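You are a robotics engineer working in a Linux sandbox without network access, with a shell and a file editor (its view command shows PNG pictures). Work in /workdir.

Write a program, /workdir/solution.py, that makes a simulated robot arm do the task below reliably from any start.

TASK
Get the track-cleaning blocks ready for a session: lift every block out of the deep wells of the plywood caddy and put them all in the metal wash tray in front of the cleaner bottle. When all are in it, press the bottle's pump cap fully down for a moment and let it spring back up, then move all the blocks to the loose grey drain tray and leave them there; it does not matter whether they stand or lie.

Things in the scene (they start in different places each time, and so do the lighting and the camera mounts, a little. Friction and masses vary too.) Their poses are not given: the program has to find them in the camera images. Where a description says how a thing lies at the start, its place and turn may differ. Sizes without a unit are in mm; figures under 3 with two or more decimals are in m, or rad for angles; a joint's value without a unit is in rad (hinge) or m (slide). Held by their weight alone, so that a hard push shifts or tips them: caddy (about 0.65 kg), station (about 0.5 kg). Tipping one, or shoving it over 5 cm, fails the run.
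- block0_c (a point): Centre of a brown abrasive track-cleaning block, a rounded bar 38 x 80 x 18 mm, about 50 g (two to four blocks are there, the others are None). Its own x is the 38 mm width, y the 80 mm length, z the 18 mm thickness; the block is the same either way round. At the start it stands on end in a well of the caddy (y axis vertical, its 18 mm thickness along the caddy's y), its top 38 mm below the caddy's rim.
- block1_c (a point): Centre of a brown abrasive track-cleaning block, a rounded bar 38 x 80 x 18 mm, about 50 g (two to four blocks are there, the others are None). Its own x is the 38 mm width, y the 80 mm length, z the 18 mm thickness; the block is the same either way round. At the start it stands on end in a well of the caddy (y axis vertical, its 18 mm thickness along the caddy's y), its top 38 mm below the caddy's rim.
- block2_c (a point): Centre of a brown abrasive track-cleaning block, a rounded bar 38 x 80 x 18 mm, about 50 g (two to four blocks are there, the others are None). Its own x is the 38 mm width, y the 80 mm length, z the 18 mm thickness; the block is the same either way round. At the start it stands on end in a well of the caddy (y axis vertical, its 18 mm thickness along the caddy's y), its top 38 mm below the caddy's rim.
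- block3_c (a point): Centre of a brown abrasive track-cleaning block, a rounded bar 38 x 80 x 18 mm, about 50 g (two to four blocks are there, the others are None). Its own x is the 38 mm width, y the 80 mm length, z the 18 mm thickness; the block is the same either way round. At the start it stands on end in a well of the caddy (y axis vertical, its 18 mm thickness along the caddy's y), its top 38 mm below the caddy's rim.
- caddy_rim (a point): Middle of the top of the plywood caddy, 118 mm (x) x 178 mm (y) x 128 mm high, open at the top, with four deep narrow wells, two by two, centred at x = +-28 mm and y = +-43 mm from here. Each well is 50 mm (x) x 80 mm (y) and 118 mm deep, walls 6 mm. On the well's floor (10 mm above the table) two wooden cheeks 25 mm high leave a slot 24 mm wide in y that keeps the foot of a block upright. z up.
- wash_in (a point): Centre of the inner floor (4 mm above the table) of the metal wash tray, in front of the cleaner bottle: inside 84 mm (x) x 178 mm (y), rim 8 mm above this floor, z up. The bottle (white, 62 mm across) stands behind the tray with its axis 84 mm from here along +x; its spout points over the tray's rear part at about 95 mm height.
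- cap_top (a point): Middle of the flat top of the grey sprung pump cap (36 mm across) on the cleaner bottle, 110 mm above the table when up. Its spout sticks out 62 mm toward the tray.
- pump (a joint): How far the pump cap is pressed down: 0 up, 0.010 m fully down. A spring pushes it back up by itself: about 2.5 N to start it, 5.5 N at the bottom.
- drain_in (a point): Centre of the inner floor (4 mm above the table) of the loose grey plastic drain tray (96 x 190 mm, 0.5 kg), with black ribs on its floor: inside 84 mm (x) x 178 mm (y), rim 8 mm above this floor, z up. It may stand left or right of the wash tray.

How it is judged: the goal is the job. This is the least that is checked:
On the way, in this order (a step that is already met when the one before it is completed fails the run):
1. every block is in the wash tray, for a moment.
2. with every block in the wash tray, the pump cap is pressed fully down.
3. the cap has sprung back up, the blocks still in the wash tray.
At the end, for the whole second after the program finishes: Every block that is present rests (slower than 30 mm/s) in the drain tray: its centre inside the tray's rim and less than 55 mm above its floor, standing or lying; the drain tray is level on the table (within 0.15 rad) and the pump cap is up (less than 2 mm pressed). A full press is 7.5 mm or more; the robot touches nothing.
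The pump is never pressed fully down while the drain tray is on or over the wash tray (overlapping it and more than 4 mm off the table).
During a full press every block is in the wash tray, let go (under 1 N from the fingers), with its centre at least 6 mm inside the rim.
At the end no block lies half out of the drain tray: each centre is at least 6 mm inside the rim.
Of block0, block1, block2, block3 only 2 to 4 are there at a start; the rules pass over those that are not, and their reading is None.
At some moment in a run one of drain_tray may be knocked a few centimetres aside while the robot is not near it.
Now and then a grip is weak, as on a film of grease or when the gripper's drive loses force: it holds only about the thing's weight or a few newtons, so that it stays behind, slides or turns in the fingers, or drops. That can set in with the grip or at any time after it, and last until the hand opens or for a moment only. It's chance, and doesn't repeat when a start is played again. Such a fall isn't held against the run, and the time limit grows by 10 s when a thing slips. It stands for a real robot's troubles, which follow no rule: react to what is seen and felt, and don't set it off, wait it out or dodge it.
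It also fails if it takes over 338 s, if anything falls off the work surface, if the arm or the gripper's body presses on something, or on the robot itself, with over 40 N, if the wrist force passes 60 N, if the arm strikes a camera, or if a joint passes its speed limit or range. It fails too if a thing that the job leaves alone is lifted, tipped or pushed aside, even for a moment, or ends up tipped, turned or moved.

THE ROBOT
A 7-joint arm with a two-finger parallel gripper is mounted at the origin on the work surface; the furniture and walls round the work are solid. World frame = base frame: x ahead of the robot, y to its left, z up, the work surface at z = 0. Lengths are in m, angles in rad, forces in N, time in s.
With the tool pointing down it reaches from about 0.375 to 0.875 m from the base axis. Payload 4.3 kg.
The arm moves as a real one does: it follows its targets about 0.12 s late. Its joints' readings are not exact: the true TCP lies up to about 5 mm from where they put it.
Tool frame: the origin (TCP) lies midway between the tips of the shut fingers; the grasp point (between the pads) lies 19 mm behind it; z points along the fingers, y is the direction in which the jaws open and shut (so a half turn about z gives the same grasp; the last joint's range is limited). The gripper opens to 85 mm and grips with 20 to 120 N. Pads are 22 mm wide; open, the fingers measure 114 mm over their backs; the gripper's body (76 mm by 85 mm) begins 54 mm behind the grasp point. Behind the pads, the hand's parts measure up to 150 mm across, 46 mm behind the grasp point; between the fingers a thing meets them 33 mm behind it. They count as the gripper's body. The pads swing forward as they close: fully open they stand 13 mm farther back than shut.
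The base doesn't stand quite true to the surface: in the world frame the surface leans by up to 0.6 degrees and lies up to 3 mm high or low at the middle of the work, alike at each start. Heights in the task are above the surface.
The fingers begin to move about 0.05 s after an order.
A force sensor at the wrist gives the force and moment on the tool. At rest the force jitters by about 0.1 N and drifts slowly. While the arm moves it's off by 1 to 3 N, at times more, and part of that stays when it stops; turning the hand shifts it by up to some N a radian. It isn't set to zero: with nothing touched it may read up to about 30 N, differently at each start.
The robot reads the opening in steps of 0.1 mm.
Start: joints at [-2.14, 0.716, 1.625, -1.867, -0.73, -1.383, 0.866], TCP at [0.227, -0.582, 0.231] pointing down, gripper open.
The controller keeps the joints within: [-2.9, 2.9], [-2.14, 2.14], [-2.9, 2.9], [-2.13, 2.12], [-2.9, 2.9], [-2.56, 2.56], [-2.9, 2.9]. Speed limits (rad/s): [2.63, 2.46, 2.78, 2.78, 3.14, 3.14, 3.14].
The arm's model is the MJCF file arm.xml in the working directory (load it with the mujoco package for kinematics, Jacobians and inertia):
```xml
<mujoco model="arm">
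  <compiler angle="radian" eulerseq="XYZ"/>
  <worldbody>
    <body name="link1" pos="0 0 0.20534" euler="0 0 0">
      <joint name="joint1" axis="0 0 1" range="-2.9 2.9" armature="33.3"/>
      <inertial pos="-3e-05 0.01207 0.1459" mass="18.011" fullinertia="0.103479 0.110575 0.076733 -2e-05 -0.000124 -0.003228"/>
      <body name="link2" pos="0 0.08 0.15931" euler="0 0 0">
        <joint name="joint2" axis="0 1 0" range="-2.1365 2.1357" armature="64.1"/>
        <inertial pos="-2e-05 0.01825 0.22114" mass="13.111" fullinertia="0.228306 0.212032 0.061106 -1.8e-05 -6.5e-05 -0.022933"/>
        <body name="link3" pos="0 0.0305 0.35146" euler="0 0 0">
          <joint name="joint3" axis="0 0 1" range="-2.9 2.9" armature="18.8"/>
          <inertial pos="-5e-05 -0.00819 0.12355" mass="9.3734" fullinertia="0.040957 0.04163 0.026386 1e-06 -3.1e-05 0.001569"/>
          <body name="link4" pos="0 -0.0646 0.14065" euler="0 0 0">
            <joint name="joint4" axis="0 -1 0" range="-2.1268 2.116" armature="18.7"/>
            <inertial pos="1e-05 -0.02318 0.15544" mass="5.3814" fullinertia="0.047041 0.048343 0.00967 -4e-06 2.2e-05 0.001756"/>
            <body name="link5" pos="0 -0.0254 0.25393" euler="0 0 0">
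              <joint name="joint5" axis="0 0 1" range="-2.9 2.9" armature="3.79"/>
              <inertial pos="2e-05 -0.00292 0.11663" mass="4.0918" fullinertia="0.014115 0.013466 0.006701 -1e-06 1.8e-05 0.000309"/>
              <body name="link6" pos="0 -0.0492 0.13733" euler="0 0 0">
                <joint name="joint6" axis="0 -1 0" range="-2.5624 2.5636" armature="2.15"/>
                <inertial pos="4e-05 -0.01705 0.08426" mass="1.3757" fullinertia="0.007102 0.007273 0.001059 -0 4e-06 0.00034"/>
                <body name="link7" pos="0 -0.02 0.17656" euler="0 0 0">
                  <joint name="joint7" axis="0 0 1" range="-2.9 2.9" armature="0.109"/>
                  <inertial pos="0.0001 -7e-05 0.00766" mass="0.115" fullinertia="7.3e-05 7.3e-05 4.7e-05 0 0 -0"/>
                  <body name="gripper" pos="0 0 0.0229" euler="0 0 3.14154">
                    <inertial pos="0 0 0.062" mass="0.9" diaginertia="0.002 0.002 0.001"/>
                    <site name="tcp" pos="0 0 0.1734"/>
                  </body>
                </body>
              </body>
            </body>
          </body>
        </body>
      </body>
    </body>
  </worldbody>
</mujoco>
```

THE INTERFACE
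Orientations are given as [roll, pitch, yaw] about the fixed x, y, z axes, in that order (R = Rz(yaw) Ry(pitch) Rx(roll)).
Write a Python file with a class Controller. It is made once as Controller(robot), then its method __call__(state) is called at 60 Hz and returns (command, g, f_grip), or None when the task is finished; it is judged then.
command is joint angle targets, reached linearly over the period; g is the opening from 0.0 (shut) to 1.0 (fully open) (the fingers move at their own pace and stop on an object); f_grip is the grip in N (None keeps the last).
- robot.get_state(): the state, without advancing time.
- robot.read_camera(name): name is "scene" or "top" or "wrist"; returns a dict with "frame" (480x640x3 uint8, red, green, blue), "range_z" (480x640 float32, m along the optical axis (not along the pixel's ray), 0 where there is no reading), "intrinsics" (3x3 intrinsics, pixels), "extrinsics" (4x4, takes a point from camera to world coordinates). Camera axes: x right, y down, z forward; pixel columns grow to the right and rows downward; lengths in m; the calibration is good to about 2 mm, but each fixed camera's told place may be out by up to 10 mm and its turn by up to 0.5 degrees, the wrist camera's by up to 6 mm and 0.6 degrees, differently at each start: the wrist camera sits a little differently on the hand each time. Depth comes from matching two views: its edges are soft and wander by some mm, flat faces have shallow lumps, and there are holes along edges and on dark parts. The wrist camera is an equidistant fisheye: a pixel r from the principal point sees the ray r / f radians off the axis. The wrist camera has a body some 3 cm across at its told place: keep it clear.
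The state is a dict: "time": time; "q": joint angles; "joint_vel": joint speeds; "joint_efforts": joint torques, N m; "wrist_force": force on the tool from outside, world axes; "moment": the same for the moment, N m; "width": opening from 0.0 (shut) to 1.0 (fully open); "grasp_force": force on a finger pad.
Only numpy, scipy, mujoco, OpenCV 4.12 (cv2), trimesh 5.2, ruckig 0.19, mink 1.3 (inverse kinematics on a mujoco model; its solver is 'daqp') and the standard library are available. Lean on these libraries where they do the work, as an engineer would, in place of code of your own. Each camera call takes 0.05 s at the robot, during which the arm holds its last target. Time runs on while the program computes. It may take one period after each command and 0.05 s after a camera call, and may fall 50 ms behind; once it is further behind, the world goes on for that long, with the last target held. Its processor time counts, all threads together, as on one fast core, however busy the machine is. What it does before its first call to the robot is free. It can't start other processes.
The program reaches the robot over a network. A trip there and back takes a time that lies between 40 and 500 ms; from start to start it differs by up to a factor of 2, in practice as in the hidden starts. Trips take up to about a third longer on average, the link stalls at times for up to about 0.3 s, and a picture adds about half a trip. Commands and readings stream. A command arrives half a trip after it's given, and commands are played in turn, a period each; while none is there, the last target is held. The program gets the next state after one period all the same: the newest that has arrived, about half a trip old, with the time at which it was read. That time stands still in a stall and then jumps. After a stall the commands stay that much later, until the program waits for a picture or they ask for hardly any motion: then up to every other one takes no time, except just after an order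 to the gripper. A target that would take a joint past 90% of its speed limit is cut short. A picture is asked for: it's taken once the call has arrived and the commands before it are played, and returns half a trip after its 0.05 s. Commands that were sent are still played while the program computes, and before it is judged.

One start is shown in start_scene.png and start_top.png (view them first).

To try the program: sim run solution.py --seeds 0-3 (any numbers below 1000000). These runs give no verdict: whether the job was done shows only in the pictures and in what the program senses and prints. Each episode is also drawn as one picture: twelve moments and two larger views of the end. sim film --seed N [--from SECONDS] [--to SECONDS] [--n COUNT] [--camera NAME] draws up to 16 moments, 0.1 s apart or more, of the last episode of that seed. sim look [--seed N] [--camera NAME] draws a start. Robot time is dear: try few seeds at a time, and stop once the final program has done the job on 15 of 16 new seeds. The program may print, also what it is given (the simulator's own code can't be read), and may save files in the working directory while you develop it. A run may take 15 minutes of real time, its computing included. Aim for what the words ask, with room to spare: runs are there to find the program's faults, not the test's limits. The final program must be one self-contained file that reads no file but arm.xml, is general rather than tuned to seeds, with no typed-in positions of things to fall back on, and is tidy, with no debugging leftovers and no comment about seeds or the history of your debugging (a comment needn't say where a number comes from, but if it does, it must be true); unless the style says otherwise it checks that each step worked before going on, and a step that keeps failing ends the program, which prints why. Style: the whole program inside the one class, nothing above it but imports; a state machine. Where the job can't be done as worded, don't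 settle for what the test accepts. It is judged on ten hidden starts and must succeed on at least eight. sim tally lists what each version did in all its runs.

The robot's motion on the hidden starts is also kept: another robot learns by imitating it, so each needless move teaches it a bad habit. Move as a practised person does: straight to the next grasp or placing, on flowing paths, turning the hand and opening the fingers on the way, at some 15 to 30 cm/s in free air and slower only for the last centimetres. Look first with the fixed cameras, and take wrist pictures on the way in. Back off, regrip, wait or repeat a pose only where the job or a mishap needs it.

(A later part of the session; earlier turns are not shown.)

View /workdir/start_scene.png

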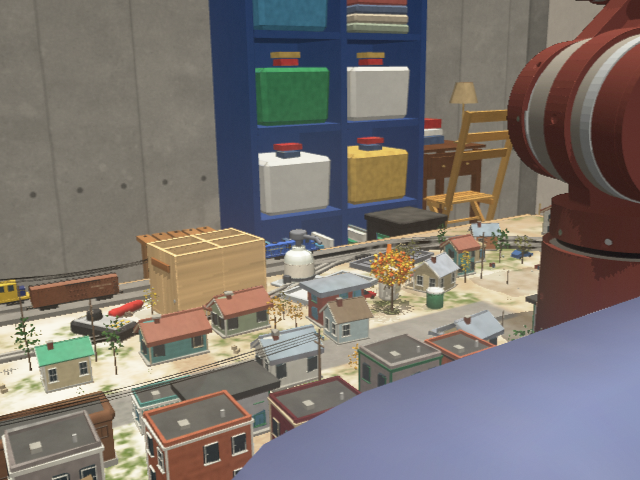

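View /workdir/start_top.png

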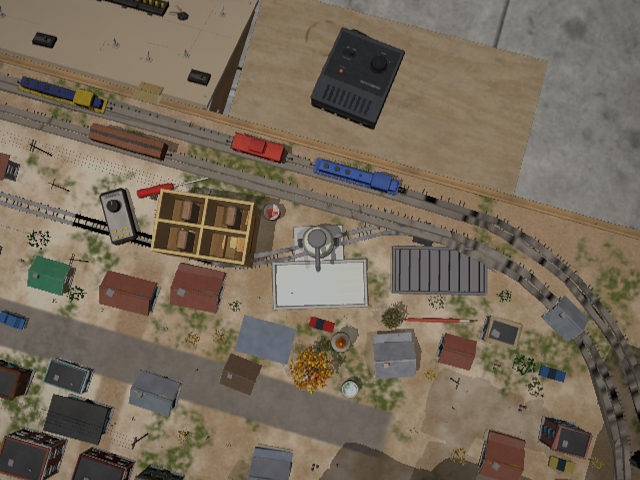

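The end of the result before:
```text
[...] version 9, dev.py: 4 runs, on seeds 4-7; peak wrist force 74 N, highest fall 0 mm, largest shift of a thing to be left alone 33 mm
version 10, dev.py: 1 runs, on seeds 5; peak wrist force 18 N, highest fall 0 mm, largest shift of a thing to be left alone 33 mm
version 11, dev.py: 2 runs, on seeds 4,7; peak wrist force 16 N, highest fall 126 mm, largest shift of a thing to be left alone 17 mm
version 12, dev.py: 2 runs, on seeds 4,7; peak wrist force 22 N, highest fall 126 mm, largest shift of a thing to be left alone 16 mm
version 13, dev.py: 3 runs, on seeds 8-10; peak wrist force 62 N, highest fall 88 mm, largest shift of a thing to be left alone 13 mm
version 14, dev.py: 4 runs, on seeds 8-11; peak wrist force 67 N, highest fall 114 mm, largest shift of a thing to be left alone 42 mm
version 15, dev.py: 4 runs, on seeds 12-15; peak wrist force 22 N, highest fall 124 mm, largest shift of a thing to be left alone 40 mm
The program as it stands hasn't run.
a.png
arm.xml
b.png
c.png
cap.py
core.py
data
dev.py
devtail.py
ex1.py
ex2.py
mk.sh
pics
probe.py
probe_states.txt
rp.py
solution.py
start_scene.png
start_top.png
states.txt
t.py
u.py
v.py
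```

```bash
cd /workdir && sed -n 313,580p solution.py
```

```bash
cd /workdir && sed -n 580,820p solution.py; cat devtail.py; sim --help
```

```text

    def _well_seen(self, block):
        """Whether a block is near enough to the wrist camera to plan a grasp on it."""
        ahead, aside = (block.centre[:2] - self.pose[:2]) @ self._turn(self.pose[3])
        return -0.025 < ahead < 0.12 and abs(aside) < (0.13 if block.upright else 0.07)

    def _paint(self, grid, layer, corners, value):
        cells = (np.asarray(corners) - grid.low)[:, ::-1] / grid.cell
        cv2.fillConvexPoly(layer, cv2.convexHull(np.rint(cells).astype(np.int32)), value)

    def _outline(self, site, half, at=(0, 0)):
        return self._to_world(site, np.array([[1, 1], [1, -1], [-1, -1], [-1, 1]]) * half + at)

    def _footprint(self, block, margin):
        signs = np.array(list(product((-1, 1), repeat=3)))
        return block.centre[:2] + (signs * (self.BLOCK / 2 + margin)) @ block.axes[:2].T

    def _obstacles(self, scan):
        """Heights of what the hand must clear. Scenery that shows through a tray does not count."""
        ground = self.background
        zoom = ground.cell / scan.cell
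        warp = np.c_[zoom * np.eye(2), (ground.low - scan.low)[::-1] / scan.cell]
        bulky = cv2.warpAffine(ground.bulky, warp, scan.surface.shape[::-1], flags=cv2.INTER_NEAREST)
        solid = np.maximum(np.where(scan.surface == -1, bulky, scan.surface), 0)
        known = np.zeros_like(solid)
        for tray in (self.sites["wash"], self.sites["drain"]):
            self._paint(scan, known, self._outline(tray, self.TRAY_HALF + 0.006), self.TRAY_RIM)
            self._paint(scan, known, self._outline(tray, self.TRAY_HALF), self.TRAY_FLOOR)
        brown = self._is_brown(scan.colour) & (scan.height > 0.0155)
        brown = cv2.dilate(cv2.medianBlur(np.uint8(brown), 5), np.ones((11, 11), np.uint8)) > 0
        solid[(known > 0) & ~(brown & (scan.surface > 0.0155))] = 0
        self._paint(scan, known, self._outline(self.sites["wash"], [0.031, 0.006], [0.053, 0]), self.CAP_TOP)
        self._paint(scan, known, self._outline(self.sites["caddy"], [0.059, 0.089]), self.CADDY_RIM)
        for well in self.WELLS:
            self._paint(scan, known, self._outline(self.sites["caddy"], [0.025, 0.04], well), self.CHEEK_TOP)
        for block in sorted(self.blocks, key=lambda b: b.top):
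            if block.upright or not block.found:
                self._paint(scan, known, self._footprint(block, -0.001), block.top)
        return np.maximum(solid, known)

    @staticmethod
    def _patch(x0, x1, y0, y1, step=0.005):
        """Points that cover a rectangle, edges included."""
        x, y = (np.linspace(a, b, int(np.ceil((b - a) / step)) + 1) for a, b in ((x0, x1), (y0, y1)))
        return np.stack(np.meshgrid(x, y), axis=-1).reshape(-1, 2)

    def _setback(self, opening):
        """How far behind the TCP the fingertips stand at an opening."""
        return 0.013 * (opening / self.OPENING) ** 3

    def _hand_floor(self, scan, solid, xy, yaw, opening, lean=0.0):
        """The lowest fingertip height at which the hand clears all obstacles, for each xy."""
        jaw, palm = opening / 2, 0.073 - self._setback(opening)
        # slices of one half of the hand: half its thickness, its span in y, heights above the tips
        parts = [(0.011, jaw, jaw + 0.008, [0.0, 0.02]), (0.008, jaw + 0.008, jaw + 0.0145, [0.005]),
                 (0.020, 0.0, jaw + 0.020, [0.036]), (0.015, jaw + 0.020, jaw + 0.033, [0.043]),
                 (0.015, 0.044, 0.057, [0.058]), (0.015, 0.057, 0.068, [0.075]),
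                 (0.038, 0.0, 0.043, [palm, 0.10, 0.13])]
        slices = [(self._patch(-half, half, y0, y1) * [1, side], rise) for half, y0, y1, rises in parts
                  for rise in (rises if lean else rises[:1]) for side in (-1, 1)]
        slices.append((self._patch(0.06, 0.10, -0.02, 0.02, 0.01), palm + 0.052))  # wrist camera
        points = np.vstack([np.c_[patch, np.full(len(patch), rise)] for patch, rise in slices])
        points[:, ::2] = points[:, ::2] @ self._turn(lean)
        under = self._sample(scan, solid, xy[:, None] + points[:, :2] @ self._turn(yaw).T)
        return (under - points[:, 2]).max(axis=1)

    def _plan_grasp(self, scan, solid, block):
        """The best collision-free grasp on a block, or None. Takes the block out of `solid`."""
        local = self._to_local(self.sites["caddy"], block.centre[:2])
        if block.upright and block.top < 0.097 and np.all(np.abs(local) < [0.053, 0.083]):
            return self._well_grasp(scan, block)
        without = solid.copy()
        self._paint(scan, without, self._footprint(block, 0.002), self.TRAY_FLOOR)
        for margin, leans in product((2, 0), ([0.0], [-0.25, 0.25], [-0.5, 0.5])):
            grown = cv2.dilate(without, np.ones((2 * margin + 1,) * 2, np.uint8))
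            options = [o for lean in leans for o in self._grasp_options(scan, grown, block, lean)]
            if options:
                solid[:] = without
                return min(options, key=lambda option: option.cost)
        return None

    def _grasp_options(self, scan, solid, block, lean):
        """The best place to grip along the block, for each way of turning and opening the hand."""
        down, normal, face = self._upper_face(block)
        middle = face[:2] if block.upright else block.centre[:2]
        for across in {0, 1, 2} - {down}:
            size, length = self.BLOCK[across], self.BLOCK[3 - across - down]
            axis = block.axes[:, across]
            shifts = np.arange(-4, 5) / 4 * max(length / 2 - 0.011, 0.0)
            for yaw in np.arctan2(axis[1], axis[0]) + np.pi * np.arange(-1.5, 2):
                ahead = self._turn(yaw)[:, 0]
                wrist_straight = np.hypot(*middle) < 0.58 and lean * ahead @ middle < -0.15
                if abs(yaw) > self.MAX_YAW or wrist_straight:
                    continue
                xy = middle + np.outer(shifts, ahead)
                top = face[2] - (xy - face[:2]) @ normal[:2] / normal[2]
                for slack in (0.010, 0.006):
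                    opening = min(size + slack + abs(axis[2]) * 0.015, self.OPENING)
                    floor = self._hand_floor(scan, solid, xy, yaw, opening, lean) + 0.002
                    depth = np.minimum(top - floor, self.GRIP_DEPTH)
                    cost = (-3 * depth - 2 * (opening - size) + 0.4 * np.abs(shifts) + 1.2 * size
                            + 0.05 * abs(axis[2]) + 0.006 * abs(yaw - self.pose[3]))
                    cost[depth < 0.004] = np.inf
                    i = int(np.argmin(cost))
                    if np.isfinite(cost[i]):
                        tcp = top[i] - depth[i] - self._setback(size)
                        hang = tcp - block.bottom + abs(lean) * (length / 2 + abs(shifts[i]))
                        yield SimpleNamespace(
                            xy=xy[i] - ahead * np.sin(lean) * self._setback(size),
                            z=scan.plane @ np.r_[xy[i], 1] + tcp, yaw=yaw, lean=lean,
                            opening=opening, cost=cost[i], centre=block.centre,
                            load=self._new_load(across, down, -shifts[i], hang))

    def _well_grasp(self, scan, block):
        """A fingertip grasp in a well, as deep as the knuckles allow above the caddy's rim."""
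        caddy = self.sites["caddy"]
        local = self._to_local(caddy, self._upper_face(block)[2][:2])
        well = self.WELLS[np.argmin(np.linalg.norm(self.WELLS - local, axis=1))]
        offset = np.clip(local - well, [-0.004, -0.010], [0.004, 0.010])
        tips = self.CADDY_RIM - self.WELL_REACH + min(0.4 * abs(offset[1]), 0.0015)
        xy = self._to_world(caddy, well + offset)
        return SimpleNamespace(xy=xy, z=scan.plane @ np.r_[(xy + caddy.xy) / 2, 1] + tips,
                               yaw=caddy.yaw, lean=0.0, opening=self.WELL_OPENING, centre=block.centre,
                               load=self._new_load(2, 1, 0.0, tips - self.WELL_FLOOR))

    def _new_load(self, across, down, ahead, hang):
        """A held block: which of its axes lie across the jaws and down, and where its foot is."""
        order = [3 - across - down, across, down]
        length, size, height = self.BLOCK[order]
        return SimpleNamespace(order=order, length=length, size=size, height=height,
                               ahead=ahead, hang=hang, lean=0.0, upright=down == 1)

    def _measure_load(self, picture):
        """Updates how the block hangs, as it may have slid or turned, from its top and front faces."""
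        tcp, rot = self._tool_at(picture)
        z = picture.points[..., 2]
        near = picture.sound & (z > max(tcp[2] - 0.1, self.table_z + 0.015)) & (z < tcp[2] + 0.042)
        points = (picture.points[near] - tcp) @ rot
        profile = points[(np.abs(points[:, 1]) < 0.004) & (np.abs(points[:, 0]) < 0.085), ::2]
        cells = tuple(np.int32((profile.T + 0.15) / 0.002))
        filled = np.zeros((150, 150), np.uint8)
        filled[cells] = 1
        labels = cv2.connectedComponents(cv2.dilate(filled, np.ones((2, 2))))[1][cells]
        gripped = np.linalg.norm(profile - [0, -0.008], axis=1) < 0.018
        if gripped.sum() < 30:
            self.load.hang += 0.003
            return
        profile = profile[labels == np.bincount(labels[gripped]).argmax()]

        def sharpness(angle):
            turned = profile @ self._turn(angle)
            return sum((np.convolve(np.bincount(np.int32((v - v.min()) / 0.0005)), np.ones(3)) ** 2).sum()
                       for v in turned.T)

        tilt = max(np.arange(-0.78, 0.79, 0.02), key=sharpness)
        x, z = (profile @ self._turn(tilt)).T
        top = np.median(z[z < np.percentile(z, 2) + 0.002])
        front = np.median(x[x > np.percentile(x, 99) - 0.002])
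        along, across, down = self.load.order
        if z.max() - top > self.load.height + 0.01 or front - x.min() > self.load.length + 0.01:
            down = along  # it has swung round by a quarter turn
        load = self.load = self._new_load(across, down, 0.0, 0.0)
        load.lean = float(np.clip(-tilt, -0.35, 0.35)) if abs(tilt) > 0.07 else 0.0
        left = tilt + load.lean
        load.ahead, load.hang = self._turn(left) @ [front - load.length / 2, top + load.height]
        load.hang += abs(np.sin(left)) * (load.length / 2 - 0.003)

    def _preferred_spot(self):
        """Where in the target tray the load should go, and the hand's yaws with their costs.

        Standing blocks fill a row from the far end, so that none is carried over another;
        a lying one goes lengthwise into the near end.
        """
        tray, load = self.target, self.load
        near = np.sign(self._to_local(tray, self.source.xy)[1])
        x = -0.011 if tray.name == "wash" else 0.0  # clear of the spout
        if load.upright:
            standing = sum(block.upright for block in self._placed())
            pitch = self.PITCH if standing == len(self._placed()) else self.TIGHT_PITCH
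            y, square = min(pitch * standing - 0.017 * self.total, 0.068), load.size < load.length
        else:
            y, square = 0.044, load.size > load.length
        yaws = {}
        for turn in np.pi / 6 * np.arange(-4, 5):
            askew = abs(np.sin(turn) if square else np.cos(turn))
            if abs(tray.yaw + turn) < self.MAX_YAW:
                yaws[tray.yaw + turn] = 0.07 * np.sqrt(askew) + 0.012 * abs(tray.yaw + turn - self.pose[3])
        return np.array([x, near * y]), yaws

    def _plan_spot(self, scan):
        """The hand's pose for letting go at the best free place, and the block as it will be there."""
        tray, load = self.target, self.load
        wish, yaws = self._preferred_spot()
        spots = wish + np.mgrid[-7:8, -36:37].reshape(2, -1).T * [0.005, 0.004]
        spots = spots[np.all(np.abs(spots) < [0.028 if load.upright else 0.022, 0.075], axis=1)]
        grown = cv2.dilate(self._obstacles(scan), np.ones((5, 5), np.uint8))
        foot = self._patch(-load.length / 2, load.length / 2, -load.size / 2, load.size / 2)
        centres = self._to_world(tray, spots)
        detour = np.linalg.norm((spots - wish) * [2, 1], axis=1)
        fall_cost = 30 if load.upright else 4
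        best, least = None, np.inf
        for yaw in sorted(yaws, key=yaws.get):
            turn = self._turn(yaw)
            support = self._sample(scan, grown, centres[:, None] + foot @ turn.T).max(axis=1)
            cost = yaws[yaw] + detour + fall_cost * (support - self.TRAY_FLOOR)
            for batch in np.array_split(np.argsort(cost), len(cost) // 40):
                if cost[batch[0]] >= least:
                    break
                xy = centres[batch] - turn @ [load.ahead, 0]
                rest = support[batch] + load.hang
                floor = self._hand_floor(scan, grown, xy, yaw, load.size + 0.008, load.lean)
                tips = np.maximum(rest, floor)
                regrip = np.minimum(rest, self.TRAY_FLOOR + load.height - 0.005) if load.upright else rest
                total = cost[batch] + 3 * fall_cost * np.maximum(floor - regrip, 0)
                i = int(np.argmin(total))
                if total[i] < least:
                    best, least = (xy[i], tips[i], yaw, batch[i], support[batch[i]]), total[i]
        xy, tips, yaw, index, support = best
        axes = np.zeros((3, 3))
        axes[:, load.order] = linalg.block_diag(self._turn(yaw), 1)
        block = self._new_block(np.r_[centres[index], support + load.height / 2], axes)
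        gap = self.SET_DOWN_GAP if load.upright else 1.5 * self.SET_DOWN_GAP
        return xy, scan.plane @ np.r_[xy, 1] + tips + gap, yaw, block

    def _bulk(self, scan):
        """How many blocks' worth of matter is in the target tray, for a heap that hides some."""
        inside = np.zeros_like(scan.height)
        self._paint(scan, inside, self._outline(self.target, self.TRAY_HALF), 1)
        heights = scan.height[(inside > 0) & (scan.height > 0.015) & (scan.height < 0.09)]
        return (heights - self.TRAY_FLOOR).sum() * scan.cell ** 2 / self.BLOCK.prod()

    def _cap_is_up(self, scan):
        """False only if the cap is in view and is seen to be down."""
        wash = self.sites["wash"]
        top = self._to_world(wash, self.CAP_XY + self._patch(-0.008, 0.008, -0.008, 0.008, 0.002))
        heights = self._sample(scan, scan.height, top)
        heights = heights[heights > 0.08]
        return "wash" not in scan.sites or len(heights) < 30 or np.median(heights) > self.CAP_TOP - 0.002

    # ------------------------------------------------------------------ geometry

    @staticmethod
    def _turn(yaw):
        c, s = np.cos(yaw), np.sin(yaw)
        return np.array([[c, -s], [s, c]])

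    def _to_world(self, frame, xy):
        return frame.xy + np.asarray(xy) @ self._turn(frame.yaw).T

    def _to_local(self, frame, xy):
        return (np.asarray(xy) - frame.xy) @ self._turn(frame.yaw)

    def _tool(self, q):
        self.data.qpos[:] = q
        mujoco.mj_kinematics(self.model, self.data)
        return self.data.site_xpos[0].copy(), self.data.site_xmat[0].reshape(3, 3).copy()

    # ------------------------------------------------------------------ motion

    def _set_pose(self, pose):
        self.pose = pose
        target = mink.SE3.from_rotation_and_translation(
            mink.SO3.from_rpy_radians(np.pi, pose[4], pose[3]), pose[:3])
        self.tool_task.set_target(target)
        self.elbow_task.set_target(np.full(7, pose[5]))
        for _ in range(2):
            speed = mink.solve_ik(self.arm, [self.tool_task, self.elbow_task], self.DT, "daqp",
                                  damping=1e-6, limits=self.limits)
```

```text
                                  damping=1e-6, limits=self.limits)
            self.arm.integrate_inplace(speed, self.DT)

    @staticmethod
    def _via(xy, z, turn, speed, blend=0.0):
        """A waypoint, the speed on the way to it, and how far before it the corner is rounded."""
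        return np.r_[xy, z, turn, 0.0], speed, blend

    def _plan_path(self, vias, soft_start, soft_end):
        """Poses, one per period, along the waypoints with rounded corners, from rest to rest.

        A soft start or end tapers the speed over some centimetres, so that the arm keeps to the line.
        """
        scale = np.repeat([1, self.TURN_ARM], 3)
        knots, legs = [self.pose * scale], []
        for pose, speed, blend in vias:
            if np.linalg.norm(pose * scale - knots[-1]) > 2e-4:
                knots.append(pose * scale)
                legs.append((speed, blend))
        if not legs:
            return self.pose[None]
        lengths = np.linalg.norm(np.diff(knots, axis=0), axis=1)
        heads = np.diff(knots, axis=0) / lengths[:, None]
        points, caps, used = [knots[0][None]], [[0.0]], 0.0
        for i, (speed, blend) in enumerate(legs):
            last = i == len(legs) - 1
            cut = 0.0 if last else min(blend, 0.98 * (lengths[i] - used), 0.7 * lengths[i + 1])
            count = int((lengths[i] - used - cut) / 0.001) + 2
            points.append(np.linspace(points[-1][-1], knots[i + 1] - cut * heads[i], count + 1)[1:])
            caps.append(np.full(count, speed))
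            if cut:
                t = np.linspace(0, 1, int(cut / 0.0005) + 3)[1:, None]
                points.append(knots[i + 1] + cut * (t ** 2 * heads[i + 1] - (1 - t) ** 2 * heads[i]))
                caps.append(np.linspace(speed, legs[i + 1][0], len(t)))
            used = cut
        points, speed = np.vstack(points), np.concatenate(caps)
        step = np.linalg.norm(np.diff(points, axis=0), axis=1)
        tangent = np.diff(points, axis=0) / step[:, None]
        bend = np.linalg.norm(np.diff(tangent, axis=0), axis=1) / np.maximum(step[1:], 3e-4)
        speed[1:-1] = np.minimum(speed[1:-1], np.sqrt(self.ACCEL / (bend + 1e-6)))
        covered = np.r_[0, np.cumsum(step)]
        if soft_start:
            speed = np.minimum(speed, 0.025 + covered / 0.14)
        if soft_end:
            speed = np.minimum(speed, 0.010 + (covered[-1] - covered) / 0.2)
        speed[-1] = 0.0
        gain = 2 * self.ACCEL * covered
        rising = gain + np.minimum.accumulate(speed ** 2 - gain)
        falling = np.minimum.accumulate((speed ** 2 + gain)[::-1])[::-1] - gain
        speed = np.sqrt(np.maximum(np.minimum(rising, falling), 0))
        times = np.r_[0, np.cumsum(2 * step / (speed[1:] + speed[:-1]))]
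        ticks = np.arange(-2 * self.DT, times[-1] + 4 * self.DT, self.DT)
        poses = np.column_stack([np.interp(ticks, times, column) for column in points.T])
        return ndimage.uniform_filter1d(poses, 7, axis=0, mode="nearest") / scale

    def _move(self, vias, watch=None, soft_start=False, soft_end=False):
        """Follows the waypoints. Stops short and returns False as soon as watch() is true."""
        poses = self._plan_path(vias, soft_start, soft_end)
        for i, pose in enumerate(poses):
            if watch and watch():
                step = pose[:3] - self.pose[:3]
                if -step[2] > 3 * np.hypot(*step[:2]):
                    yield from self._ease_off()
                    return False
                ticks = np.linalg.norm(step) / (2 * self.ACCEL * self.DT ** 2)
                for at in i - 1 + np.cumsum(np.linspace(1, 0, int(ticks) + 2)[1:-1]):
                    self._set_pose(np.array([np.interp(at, np.arange(len(poses)), c) for c in poses.T]))
                    yield
                return False
            self._set_pose(pose)
            yield
        return True

    def _travel(self, xy, z, yaw, opening=None, watch=None, lean=0.0):
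        """Up out of the work, across and down in one flow; the fingers move while they are clear."""
        here, turn = self.pose, np.array([yaw, lean])
        clear = self.clear_z + (self.load.hang if self.load else 0.0)
        rising, sinking = here[2] < clear - 0.015, z < clear - 0.005
        vias = []
        if np.linalg.norm(xy - here[:2]) > 0.003 or np.abs(turn - here[3:5]).max() > 0.05:
            if rising:
                vias.append(self._via(here[:2], clear + 0.02, here[3:5], self.FAST, self._blend(here[:2])))
            if sinking:
                over = clear + 0.025 if rising else min(here[2], clear + 0.025)
                vias.append(self._via(xy, over, turn, self.FAST, self._blend(xy)))
        vias.append(self._via(xy, z, turn, self.NEAR if sinking else self.FAST))

        def step():
            if opening is not None and self.pose[2] > clear - 0.01:
                self.opening = opening
            return watch is not None and watch()

        return (yield from self._move(vias, step, rising, sinking))

    def _blend(self, xy):
        """How widely the corner above a place may be rounded: less beside the caddy or the bottle."""
        by_caddy = np.all(np.abs(self._to_local(self.sites["caddy"], xy)) < [0.12, 0.15])
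        by_bottle = np.linalg.norm(self._to_local(self.sites["wash"], xy) - self.CAP_XY) < 0.06
        return 0.03 if by_caddy or by_bottle else 0.055

    def _settle(self):
        """Lets the arm catch up with its target; False if it meets something."""
        yield from self._until(lambda: self._arrived() or self._bumped(), 0.7)
        return not self._bumped()

    def _ease_off(self):
        """Takes the target back up to where the lagging arm is, so that it presses no further."""
        rise = self._tool(self.state["q"])[0][2] + 0.0003 - self.pose[2]
        ticks = int(np.ceil(rise / 0.005))
        for _ in range(ticks):
            self._set_pose(self.pose + [0, 0, rise / ticks, 0, 0, 0])
            yield

    def _let_go(self, opening):
        self.opening = min(opening, self.OPENING)
        yield from self._until(lambda: abs(self._width() - self.opening) < 0.003, 0.8)

    def _until(self, test, timeout):
        """Holds the pose until test() is true; returns False if it isn't in time."""
        for _ in range(int(timeout / self.DT)):
            if test():
                return True
            yield
        return False

    def _arrived(self):
        off = self._tool(self.state["q"])[0] - self.pose[:3]
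        return abs(off[2]) < 0.0007 and np.hypot(*off[:2]) < 0.002

    def _bumped(self):
        """Whether something has begun to push the hand up or sideways within the last half second."""
        change = self.forces[-1] - self.forces[0]
        return change[2] > 9 or np.hypot(*change[:2]) > 14

    def _slipped(self):
        return abs(self._width() - self.load.size) > 0.006

    def _width(self):
        return self.state["width"] * self.OPENING

    # ------------------------------------------------------------------ pictures and height maps

    def _picture(self, name):
        """A camera's picture as world points, colours and a mask of the sound depth readings."""
        shot = self.robot.read_camera(name)
        if name not in self.rays:
            k = shot["intrinsics"]
            v, u = np.indices(shot["range_z"].shape)
            x, y = (u - k[0, 2]) / k[0, 0], (v - k[1, 2]) / k[1, 1]
            angle = np.hypot(x, y) + 1e-9
            spread = np.tan(angle) / angle if name == "wrist" else 1.0
            self.rays[name] = np.dstack([x * spread, y * spread, np.ones_like(x)]).astype(np.float32)
        depth, place = shot["range_z"], shot["extrinsics"].astype(np.float32)
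        origin = place[:3, 3] - (place[:3, :3] @ self.mount_error if name == "wrist" else 0)
        points = cv2.transform(self.rays[name] * depth[..., None], np.c_[place[:3, :3], origin])
        box = np.ones((3, 3), np.uint8)
        jump = cv2.dilate(depth, box) - cv2.erode(np.where(depth > 0, depth, np.float32(9)), box)
        sound = (depth > 0) & (jump < 0.04 * depth)
        return SimpleNamespace(points=points, colour=shot["frame"], sound=sound, place=place)

    def _tool_at(self, picture):
        """Where the tool was when a wrist picture was taken."""
        (offset, turn), rot = self.tool_in_camera, picture.place[:3, :3]
        return picture.place[:3, 3] + rot @ offset, rot @ turn

    @staticmethod
    def _fit_table(points):
        """The lowest broad plane among the points, as (a, b, c) of z = a x + b y + c."""
        points = points[np.abs(points[:, 2]) < 0.035].astype(float)
        basis, z = np.c_[points[:, :2], np.ones(len(points))], points[:, 2]
        keep = z < np.percentile(z, 70)
        for _ in range(10):
            plane = np.linalg.lstsq(basis[keep], z[keep], rcond=None)[0]
            off = z - basis @ plane
            spread = np.std(off[keep])
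            keep = (off < 1.7 * spread) & (off > -3 * spread)
        return plane

    def _height_map(self, picture, keep, low, high, cell):
        """Heights above the table on a grid (rows along x; -1 where unknown), with colours."""
        x, y = picture.points[..., 0], picture.points[..., 1]
        keep = keep & (x > low[0]) & (x < high[0]) & (y > low[1]) & (y < high[1])
        points, colours = picture.points[keep], picture.colour[keep]
        plane = self._fit_table(points[::23])
        heights = (points @ np.float32([-plane[0], -plane[1], 1]) - np.float32(plane[2]))
        shape = np.ceil((np.asarray(high) - low) / cell).astype(int) + 1
        cells = np.rint((points[:, :2] - np.float32(low)) / np.float32(cell)).astype(np.int32)
        index = cells[:, 0] * shape[1] + cells[:, 1]
        height = np.full(shape.prod(), -1, np.float32)
        np.maximum.at(height, index, heights)
        colour = np.zeros((shape.prod(), 3), np.uint8)
        uppermost = heights == height[index]
        colour[index[uppermost]] = colours[uppermost]
        height, colour = height.reshape(shape), colour.reshape(*shape, 3)
        box, hole = np.ones((3, 3), np.uint8), height == -1
        height = np.where(hole, cv2.morphologyEx(height, cv2.MORPH_CLOSE, box), height)
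        colour = np.where(hole[..., None], cv2.morphologyEx(colour, cv2.MORPH_CLOSE, box), colour)
        height[[0, -1]] = height[:, [0, -1]] = -1  # what lies off the grid is unknown
        return SimpleNamespace(height=height, colour=colour, low=np.array(low), cell=cell, plane=plane)

    @staticmethod
    def _sample(grid, layer, xy):
        """A layer's values at world positions."""
        cells = np.rint((xy - grid.low) / grid.cell).astype(int)
        return layer[np.clip(cells[..., 0], 0, layer.shape[0] - 1),
                     np.clip(cells[..., 1], 0, layer.shape[1] - 1)]

    def _calibrate_wrist(self):
        """Finds the wrist camera's offset on the hand from where it sees the open pads."""
        picture = self._picture("wrist")
        tcp, rot = self._tool(self.state["q"])
        self.tool_in_camera = (picture.place[:3, :3].T @ (tcp - picture.place[:3, 3]),
                               picture.place[:3, :3].T @ rot)
        points = (picture.points[picture.sound] - tcp) @ rot
        points = points[(np.abs(points[:, 2] + 0.035) < 0.027) & (np.abs(points[:, 1]) < 0.06)]
        found = []
        for side in (-1, 1):
            x, y, z = (points[side * points[:, 1] > 0.03] * [1, side, 1]).T
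            middle = np.abs(z + 0.031) < 0.009
            if middle.sum() < 100:
                return False
            edge = np.percentile(x[middle], 85)
            inner = middle & (np.abs(x - edge + 0.011) < 0.006)
            face = np.median(y[inner & (y < np.percentile(y[middle], 10) + 0.003)])
            across = np.abs(y - face - 0.0035) < 0.002
            edge = np.median(x[middle & across & (x > edge - 0.003)])
            heel = np.median(z[across & (np.abs(x - edge + 0.0032) < 0.0018) & (z < -0.035)])
            found.append([edge - self.PAD_SIDE, side * face, heel - self.PAD_HEEL])
        error = np.mean(found, axis=0)
        if not np.all(np.abs(error) < 0.012):
            return False
        self.mount_error = picture.place[:3, :3].T @ rot @ error
        return True

    # ------------------------------------------------------------------ finding the sites

    def _draw_shapes(self):
        """Templates on a 1 mm grid about each site's origin, one channel per feature layer."""
        x, y = np.mgrid[-130:131, -130:131].astype(float)

        def box(half_x, half_y, at_x=0, at_y=0):


import pickle, os, time
Base = Controller
class Controller(Base):
    DROP = None
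    def __init__(self, robot):
        outer = self
        class Tap:
            def get_state(s): return robot.get_state()
            def read_camera(s, n):
                c = robot.read_camera(n); outer.shots.append(0); outer.dump('shot', (n, outer.state['time'], c)); return c
        self.shots = []; self.log = []; self.cur = 'survey'; self.notes = []; self.ncarry = 0; self.t_carry = 0
        super().__init__(Tap())
        self.id = '%d' % (abs(self.state['wrist_force'][0]) * 1e6 % 100000); print('id', self.id)
        self.file = open('data/run_%s.pkl' % self.id, 'wb'); self.dump('q', self.state['q'])
        for n, f in list(self.states.items()):
            self.states[n] = (lambda n, f: lambda: self.wrap(n, f))(n, f)
    def dump(self, k, v): pickle.dump((k, v), self.file); self.file.flush()
    def wrap(self, n, f):
        self.cur = n; t = self.state['time']; k = len(self.log)
        if n == 'carry': self.ncarry += 1; self.t_carry = k
        g = self.grasps[0] if n == 'pick' else None
        r = yield from f()
        L = np.array(self.log[k:]) if len(self.log) > k else None
        if L is not None and n != 'look':
            F = L[:, 7:10] - L[0, 7:10]
            print(' %5.1f %-5s %.1fs Fz+%.0f Fxy%.0f w%.1f gf%.0f err%s %s' % (t, n, self.state['time'] - t, F[:, 2].max(), np.hypot(F[:, 0], F[:, 1]).max(), L[-1, 10] * 1e3, L[-1, 11], ((L[-1, 4:7] - L[-1, 1:4]) * 1e3).round(1), ' '.join(self.notes) + (' hang%.1f op%.0f yaw%.2f lean%.2f' % (g.load.hang * 1e3, g.opening * 1e3, g.yaw, g.lean) if g else '')))
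        elif n == 'look': print(' %5.1f look  %.1fs' % (t, self.state['time'] - t), ' '.join(self.notes), '->', r)
        self.notes = []
        return r
    def _match(self, *a):
        r = super()._match(*a); self.sc = r[2]; return r
    def _refine_site(self, scan, site):
        xy, yaw = site.xy, site.yaw; ok = super()._refine_site(scan, site)
        self.notes.append('[%s %.2f d%s %.2f]' % (site.name, self.sc, ((site.xy - xy) * 1e3).round(0), site.yaw - yaw)); return ok
    def _observe(self):
        scan = yield from super()._observe()
        self.dump('snap', {k: getattr(self, k, None) for k in ('pose', 'load', 'blocks', 'epoch', 'total', 'table_z', 'sites')} | dict(tn=self.target.name, sn=self.source.name, bg=self.background if len(self.shots) < 4 else None))
        def loc(b):
            s = min(self.sites.values(), key=lambda s: np.linalg.norm(s.xy - b.centre[:2]))
            return '%s(%.0f,%.0f,t%.0f%s)' % (s.name[0], *self._to_local(s, b.centre[:2]) * 1e3, b.top * 1e3, ('' if b.upright else ' L') + ('' if b.found else '~' if b.seen == self.epoch else '?'))
        self.notes.append('%d/%d ' % (len(self._placed()), self.total) + ' '.join(loc(b) for b in self.blocks))
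        return scan
    def _measure_load(self, scan):
        super()._measure_load(scan); self.notes.append('hang%.1f ahead%.1f lean%.2f' % (self.load.hang * 1e3, self.load.ahead * 1e3, self.load.lean))
    def _plan_spot(self, scan):
        r = super()._plan_spot(scan)
        self.notes.append('spot%s gap%.1f yaw%.2f' % ((self._to_local(self.target, r[0] + self._turn(r[2]) @ [self.load.ahead, 0]) * 1e3).round(0), (r[1] - self.load.hang - self.target.z - .004) * 1e3, r[2] - self.target.yaw)); return r
    def __call__(self, st):
        r = super().__call__(st)
        self.log.append((st['time'], *self.pose[:3], *self._tool(st['q'])[0], *st['wrist_force'], self._width(), st['grasp_force'], self.opening, *self.arm.q, *st['q'], *st['joint_vel'], *st['joint_efforts'], *(r[0] if r else self.arm.q)))
        if r is None or len(self.log) % 10 == 0: self.dump('log', np.array(self.log[getattr(self, 'nl', 0):])); self.nl = len(self.log)
        if r and self.DROP and self.load:
            for n, ticks in self.DROP:
                if n == self.ncarry and len(self.log) - self.t_carry > ticks:
                    k = len(self.log) - self.t_carry - ticks
                    if k < 14: return r[0], min(1, (self.load.size + .008) / .085), r[2]
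        return r
usage: sim [-h] {run,look,film,tally} ...

positional arguments:
  {run,look,film,tally}

options:
  -h, --help            show this help message and exit
```

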